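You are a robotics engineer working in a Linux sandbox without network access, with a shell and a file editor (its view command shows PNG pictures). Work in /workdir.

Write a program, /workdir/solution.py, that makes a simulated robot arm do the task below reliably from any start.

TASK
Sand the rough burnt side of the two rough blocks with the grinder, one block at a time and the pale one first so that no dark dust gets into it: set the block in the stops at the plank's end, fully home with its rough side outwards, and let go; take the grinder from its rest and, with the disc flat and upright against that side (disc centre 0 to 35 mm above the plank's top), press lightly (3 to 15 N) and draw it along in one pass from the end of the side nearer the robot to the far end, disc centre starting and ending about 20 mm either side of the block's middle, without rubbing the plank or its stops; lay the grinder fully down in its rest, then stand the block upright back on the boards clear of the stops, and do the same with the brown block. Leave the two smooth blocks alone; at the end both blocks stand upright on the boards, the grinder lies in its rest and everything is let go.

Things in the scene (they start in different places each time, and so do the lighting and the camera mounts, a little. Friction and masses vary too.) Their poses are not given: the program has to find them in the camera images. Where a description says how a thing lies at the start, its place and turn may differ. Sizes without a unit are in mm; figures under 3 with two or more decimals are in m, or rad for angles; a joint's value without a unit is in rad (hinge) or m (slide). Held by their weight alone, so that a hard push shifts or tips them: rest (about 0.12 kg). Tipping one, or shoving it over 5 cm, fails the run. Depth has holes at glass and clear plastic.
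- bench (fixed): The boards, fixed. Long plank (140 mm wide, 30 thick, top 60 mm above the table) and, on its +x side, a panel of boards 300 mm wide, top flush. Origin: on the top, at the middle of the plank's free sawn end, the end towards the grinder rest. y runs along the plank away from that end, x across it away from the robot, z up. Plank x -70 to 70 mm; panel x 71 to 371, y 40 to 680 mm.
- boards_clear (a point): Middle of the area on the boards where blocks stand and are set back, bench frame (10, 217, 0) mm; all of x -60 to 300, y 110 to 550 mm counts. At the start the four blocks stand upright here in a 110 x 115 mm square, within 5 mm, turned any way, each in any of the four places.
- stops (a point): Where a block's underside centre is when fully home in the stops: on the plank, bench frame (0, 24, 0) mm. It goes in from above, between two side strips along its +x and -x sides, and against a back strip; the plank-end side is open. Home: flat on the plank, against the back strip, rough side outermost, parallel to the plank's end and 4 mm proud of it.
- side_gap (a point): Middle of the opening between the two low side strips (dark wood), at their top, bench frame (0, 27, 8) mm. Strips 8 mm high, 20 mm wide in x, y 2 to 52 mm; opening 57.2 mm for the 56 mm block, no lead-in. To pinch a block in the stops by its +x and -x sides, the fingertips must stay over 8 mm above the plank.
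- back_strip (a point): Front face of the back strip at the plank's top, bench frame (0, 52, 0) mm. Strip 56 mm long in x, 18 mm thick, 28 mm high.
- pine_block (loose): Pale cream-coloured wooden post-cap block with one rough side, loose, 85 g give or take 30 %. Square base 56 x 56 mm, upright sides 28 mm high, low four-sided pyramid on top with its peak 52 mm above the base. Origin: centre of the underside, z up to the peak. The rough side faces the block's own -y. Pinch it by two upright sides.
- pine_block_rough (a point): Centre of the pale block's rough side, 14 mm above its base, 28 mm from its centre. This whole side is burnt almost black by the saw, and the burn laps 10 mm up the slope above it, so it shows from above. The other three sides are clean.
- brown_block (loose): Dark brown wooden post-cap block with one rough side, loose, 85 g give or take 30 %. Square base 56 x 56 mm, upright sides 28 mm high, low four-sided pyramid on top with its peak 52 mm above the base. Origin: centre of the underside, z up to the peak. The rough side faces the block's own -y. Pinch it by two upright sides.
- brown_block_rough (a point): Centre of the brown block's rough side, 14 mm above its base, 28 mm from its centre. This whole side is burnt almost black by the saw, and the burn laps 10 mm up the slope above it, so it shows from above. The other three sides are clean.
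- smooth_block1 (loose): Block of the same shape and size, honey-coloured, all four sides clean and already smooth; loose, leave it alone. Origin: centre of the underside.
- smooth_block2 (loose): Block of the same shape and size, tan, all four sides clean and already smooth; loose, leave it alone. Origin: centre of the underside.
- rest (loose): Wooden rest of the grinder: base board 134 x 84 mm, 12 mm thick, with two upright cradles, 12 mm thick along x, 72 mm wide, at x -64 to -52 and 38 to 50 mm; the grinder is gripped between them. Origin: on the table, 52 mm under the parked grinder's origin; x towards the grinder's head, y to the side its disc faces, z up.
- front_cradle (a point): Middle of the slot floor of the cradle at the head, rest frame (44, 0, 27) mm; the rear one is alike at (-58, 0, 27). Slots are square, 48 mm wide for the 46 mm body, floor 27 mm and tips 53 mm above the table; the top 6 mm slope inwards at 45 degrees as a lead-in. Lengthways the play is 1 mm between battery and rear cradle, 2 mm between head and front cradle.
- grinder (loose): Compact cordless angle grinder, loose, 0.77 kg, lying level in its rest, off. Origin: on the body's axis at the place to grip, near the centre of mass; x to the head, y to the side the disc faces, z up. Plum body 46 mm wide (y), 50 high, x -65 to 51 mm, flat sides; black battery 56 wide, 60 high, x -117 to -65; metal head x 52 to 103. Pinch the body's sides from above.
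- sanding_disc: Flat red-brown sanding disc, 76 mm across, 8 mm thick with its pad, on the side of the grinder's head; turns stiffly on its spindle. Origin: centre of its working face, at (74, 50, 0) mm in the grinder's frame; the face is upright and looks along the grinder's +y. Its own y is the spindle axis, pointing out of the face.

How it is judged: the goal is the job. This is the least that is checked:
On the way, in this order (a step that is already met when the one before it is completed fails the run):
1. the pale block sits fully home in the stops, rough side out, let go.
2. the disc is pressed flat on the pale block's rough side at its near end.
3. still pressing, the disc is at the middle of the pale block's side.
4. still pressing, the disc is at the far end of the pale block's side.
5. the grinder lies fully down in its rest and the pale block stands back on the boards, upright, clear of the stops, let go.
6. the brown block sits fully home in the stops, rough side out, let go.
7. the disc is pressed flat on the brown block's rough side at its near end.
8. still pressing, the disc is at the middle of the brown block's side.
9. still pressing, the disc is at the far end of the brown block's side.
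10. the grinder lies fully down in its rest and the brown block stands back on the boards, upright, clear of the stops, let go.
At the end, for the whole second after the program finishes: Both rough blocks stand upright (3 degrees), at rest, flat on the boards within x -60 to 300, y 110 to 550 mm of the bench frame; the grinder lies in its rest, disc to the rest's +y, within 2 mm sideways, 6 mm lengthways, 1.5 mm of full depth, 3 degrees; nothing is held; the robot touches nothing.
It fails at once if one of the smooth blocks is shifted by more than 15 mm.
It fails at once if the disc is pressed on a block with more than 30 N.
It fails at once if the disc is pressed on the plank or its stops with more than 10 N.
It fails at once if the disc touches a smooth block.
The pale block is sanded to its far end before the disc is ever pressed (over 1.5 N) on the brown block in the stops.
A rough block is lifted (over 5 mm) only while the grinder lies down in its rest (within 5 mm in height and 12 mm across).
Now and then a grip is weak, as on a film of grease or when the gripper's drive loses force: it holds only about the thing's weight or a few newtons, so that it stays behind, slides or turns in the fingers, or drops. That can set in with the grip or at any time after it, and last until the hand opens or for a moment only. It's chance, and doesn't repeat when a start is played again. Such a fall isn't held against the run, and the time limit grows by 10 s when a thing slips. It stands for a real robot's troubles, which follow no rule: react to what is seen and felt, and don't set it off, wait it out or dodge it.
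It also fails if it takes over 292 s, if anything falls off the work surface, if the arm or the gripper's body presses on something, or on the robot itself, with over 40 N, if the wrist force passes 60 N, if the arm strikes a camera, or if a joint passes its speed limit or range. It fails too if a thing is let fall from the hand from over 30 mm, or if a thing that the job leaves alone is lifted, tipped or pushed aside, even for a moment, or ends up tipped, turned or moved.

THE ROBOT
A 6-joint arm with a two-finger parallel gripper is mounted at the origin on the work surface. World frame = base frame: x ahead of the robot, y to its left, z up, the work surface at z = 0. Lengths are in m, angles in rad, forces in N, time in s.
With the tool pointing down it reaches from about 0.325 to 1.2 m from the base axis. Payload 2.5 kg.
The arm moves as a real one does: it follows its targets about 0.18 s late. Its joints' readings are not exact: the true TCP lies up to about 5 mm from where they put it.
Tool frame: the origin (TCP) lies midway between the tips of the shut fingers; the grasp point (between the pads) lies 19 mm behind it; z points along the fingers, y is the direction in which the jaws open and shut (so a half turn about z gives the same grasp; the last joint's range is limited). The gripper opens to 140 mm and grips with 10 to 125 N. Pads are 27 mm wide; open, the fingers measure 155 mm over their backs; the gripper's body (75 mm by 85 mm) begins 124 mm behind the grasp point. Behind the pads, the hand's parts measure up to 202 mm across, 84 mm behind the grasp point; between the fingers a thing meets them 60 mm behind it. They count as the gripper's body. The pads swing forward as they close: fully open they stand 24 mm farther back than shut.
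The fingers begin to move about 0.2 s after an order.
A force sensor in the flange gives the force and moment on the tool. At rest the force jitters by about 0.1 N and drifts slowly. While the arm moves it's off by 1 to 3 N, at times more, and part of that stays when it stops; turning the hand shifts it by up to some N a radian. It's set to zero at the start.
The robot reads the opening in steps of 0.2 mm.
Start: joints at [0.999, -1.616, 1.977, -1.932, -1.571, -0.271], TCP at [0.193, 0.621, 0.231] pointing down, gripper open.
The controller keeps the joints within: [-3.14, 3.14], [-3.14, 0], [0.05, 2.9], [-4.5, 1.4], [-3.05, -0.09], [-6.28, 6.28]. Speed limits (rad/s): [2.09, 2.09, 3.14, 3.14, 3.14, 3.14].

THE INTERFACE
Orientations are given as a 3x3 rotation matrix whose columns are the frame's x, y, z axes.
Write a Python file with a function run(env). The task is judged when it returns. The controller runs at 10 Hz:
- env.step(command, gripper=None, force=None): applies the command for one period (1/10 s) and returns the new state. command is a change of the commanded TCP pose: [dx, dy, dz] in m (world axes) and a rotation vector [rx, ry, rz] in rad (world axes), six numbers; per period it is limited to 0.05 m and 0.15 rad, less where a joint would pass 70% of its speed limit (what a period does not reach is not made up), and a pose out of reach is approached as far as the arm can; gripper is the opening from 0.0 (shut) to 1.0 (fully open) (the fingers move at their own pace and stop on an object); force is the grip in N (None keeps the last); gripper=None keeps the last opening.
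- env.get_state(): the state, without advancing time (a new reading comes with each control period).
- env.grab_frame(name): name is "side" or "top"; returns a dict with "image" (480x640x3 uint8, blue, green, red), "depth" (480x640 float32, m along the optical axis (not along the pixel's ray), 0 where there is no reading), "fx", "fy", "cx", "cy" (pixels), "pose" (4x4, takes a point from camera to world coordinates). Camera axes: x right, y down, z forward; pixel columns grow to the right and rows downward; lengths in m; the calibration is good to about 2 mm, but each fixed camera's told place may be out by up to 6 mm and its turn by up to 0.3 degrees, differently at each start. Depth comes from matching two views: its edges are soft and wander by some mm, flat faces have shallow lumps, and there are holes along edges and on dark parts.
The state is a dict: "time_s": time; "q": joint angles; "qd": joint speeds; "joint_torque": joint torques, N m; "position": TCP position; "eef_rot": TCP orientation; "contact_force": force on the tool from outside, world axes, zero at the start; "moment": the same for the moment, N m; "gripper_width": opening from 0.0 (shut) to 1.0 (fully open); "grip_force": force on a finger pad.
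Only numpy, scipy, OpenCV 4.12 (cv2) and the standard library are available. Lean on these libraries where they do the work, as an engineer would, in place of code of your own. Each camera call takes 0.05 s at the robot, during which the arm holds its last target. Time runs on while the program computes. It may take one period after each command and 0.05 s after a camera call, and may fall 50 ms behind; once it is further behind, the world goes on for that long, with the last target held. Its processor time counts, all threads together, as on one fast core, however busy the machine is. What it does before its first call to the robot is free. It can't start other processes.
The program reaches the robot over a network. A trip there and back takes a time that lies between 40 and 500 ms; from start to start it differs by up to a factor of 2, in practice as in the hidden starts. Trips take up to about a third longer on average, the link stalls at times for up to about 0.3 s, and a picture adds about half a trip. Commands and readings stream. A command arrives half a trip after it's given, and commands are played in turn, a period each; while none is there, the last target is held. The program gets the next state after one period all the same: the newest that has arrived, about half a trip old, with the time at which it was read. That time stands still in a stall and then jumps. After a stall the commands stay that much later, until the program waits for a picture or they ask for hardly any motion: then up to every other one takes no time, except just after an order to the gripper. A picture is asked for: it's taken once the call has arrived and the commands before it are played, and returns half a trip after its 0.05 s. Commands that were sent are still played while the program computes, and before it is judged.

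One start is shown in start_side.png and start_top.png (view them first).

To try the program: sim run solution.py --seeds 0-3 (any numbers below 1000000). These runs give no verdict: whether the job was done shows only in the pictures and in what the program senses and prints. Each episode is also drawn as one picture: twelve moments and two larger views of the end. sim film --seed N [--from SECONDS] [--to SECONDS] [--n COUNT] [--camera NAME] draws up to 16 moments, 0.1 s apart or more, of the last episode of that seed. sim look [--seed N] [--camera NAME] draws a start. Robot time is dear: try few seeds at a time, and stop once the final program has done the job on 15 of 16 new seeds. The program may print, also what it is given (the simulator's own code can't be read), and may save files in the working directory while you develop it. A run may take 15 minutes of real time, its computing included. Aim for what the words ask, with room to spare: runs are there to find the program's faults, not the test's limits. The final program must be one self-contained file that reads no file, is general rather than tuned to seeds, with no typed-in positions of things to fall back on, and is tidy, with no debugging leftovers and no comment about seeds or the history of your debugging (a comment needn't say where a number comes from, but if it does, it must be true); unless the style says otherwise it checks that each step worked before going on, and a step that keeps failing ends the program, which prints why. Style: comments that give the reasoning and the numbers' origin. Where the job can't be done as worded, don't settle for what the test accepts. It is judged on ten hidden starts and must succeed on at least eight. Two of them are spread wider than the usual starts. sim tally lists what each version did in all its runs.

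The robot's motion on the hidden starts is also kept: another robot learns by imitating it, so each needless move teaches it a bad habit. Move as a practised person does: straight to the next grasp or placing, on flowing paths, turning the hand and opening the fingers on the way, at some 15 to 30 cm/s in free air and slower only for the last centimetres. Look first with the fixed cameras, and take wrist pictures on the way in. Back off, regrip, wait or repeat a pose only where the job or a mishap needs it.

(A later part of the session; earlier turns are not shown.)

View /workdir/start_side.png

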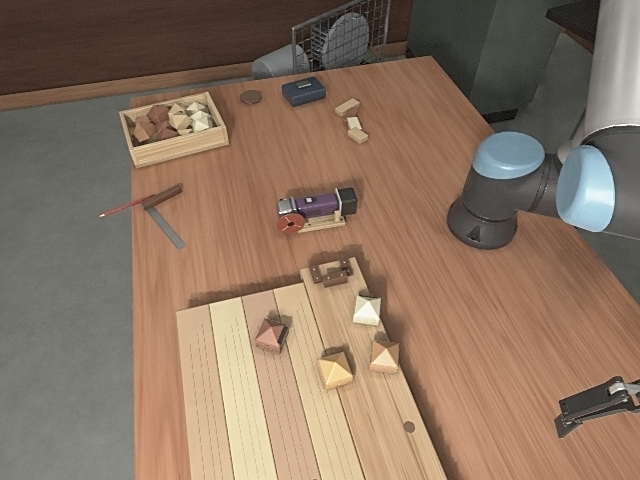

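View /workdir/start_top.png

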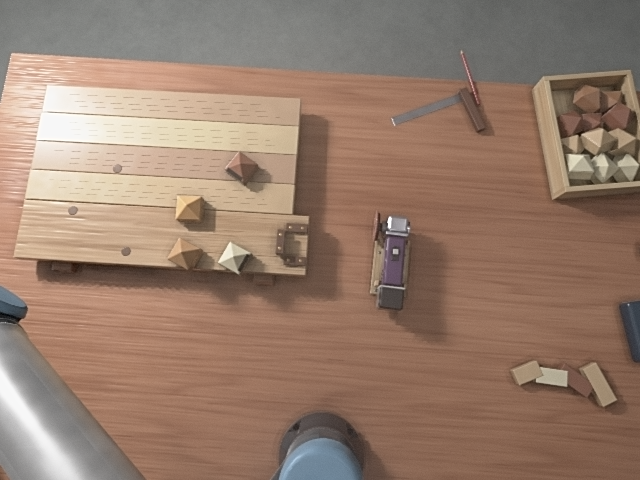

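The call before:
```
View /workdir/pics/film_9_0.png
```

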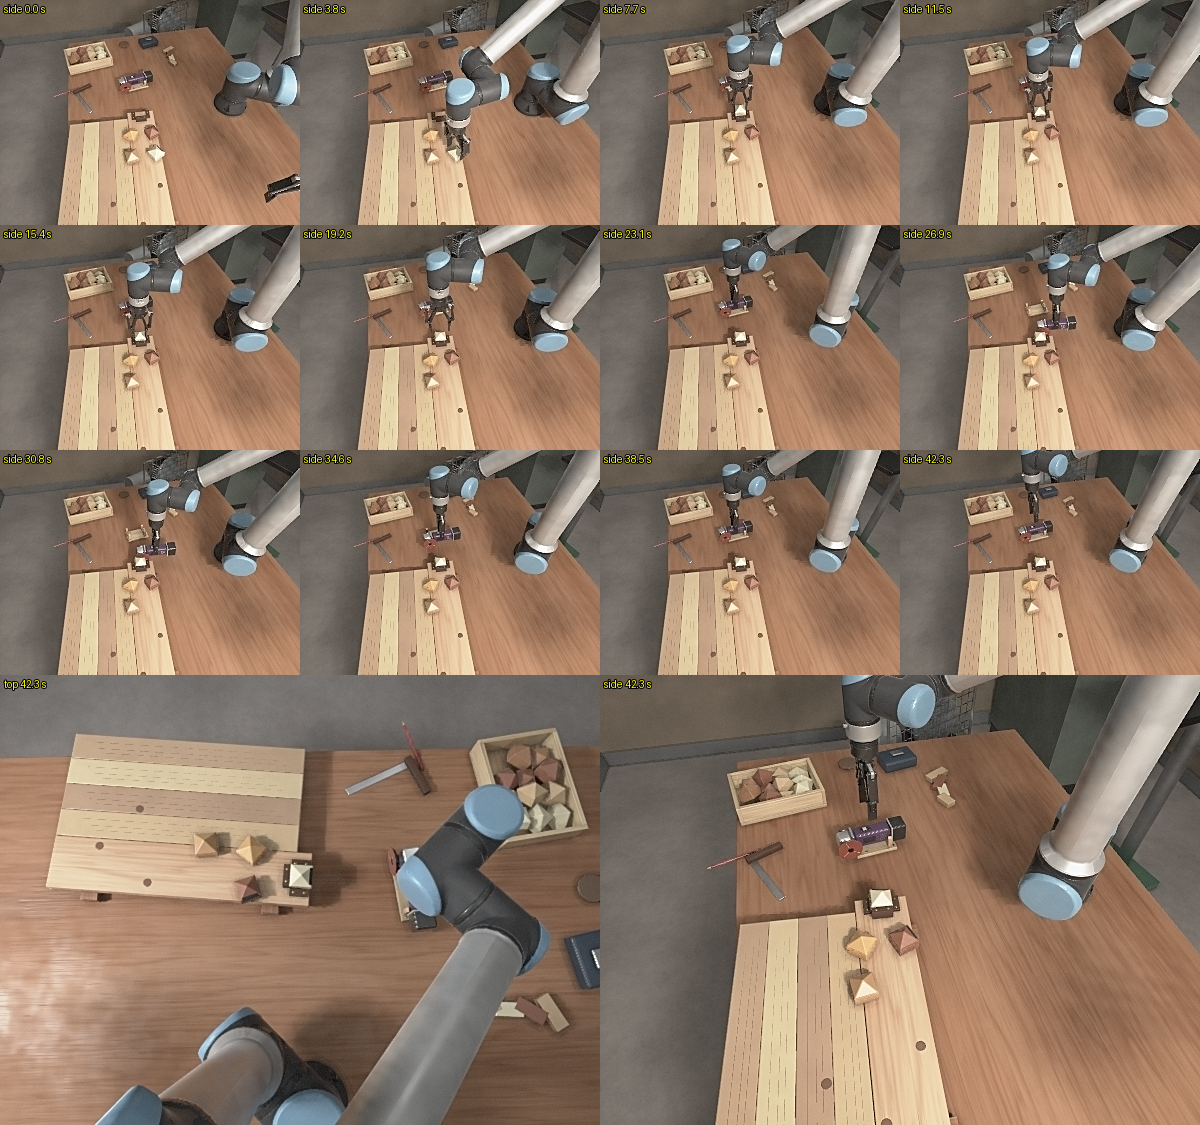

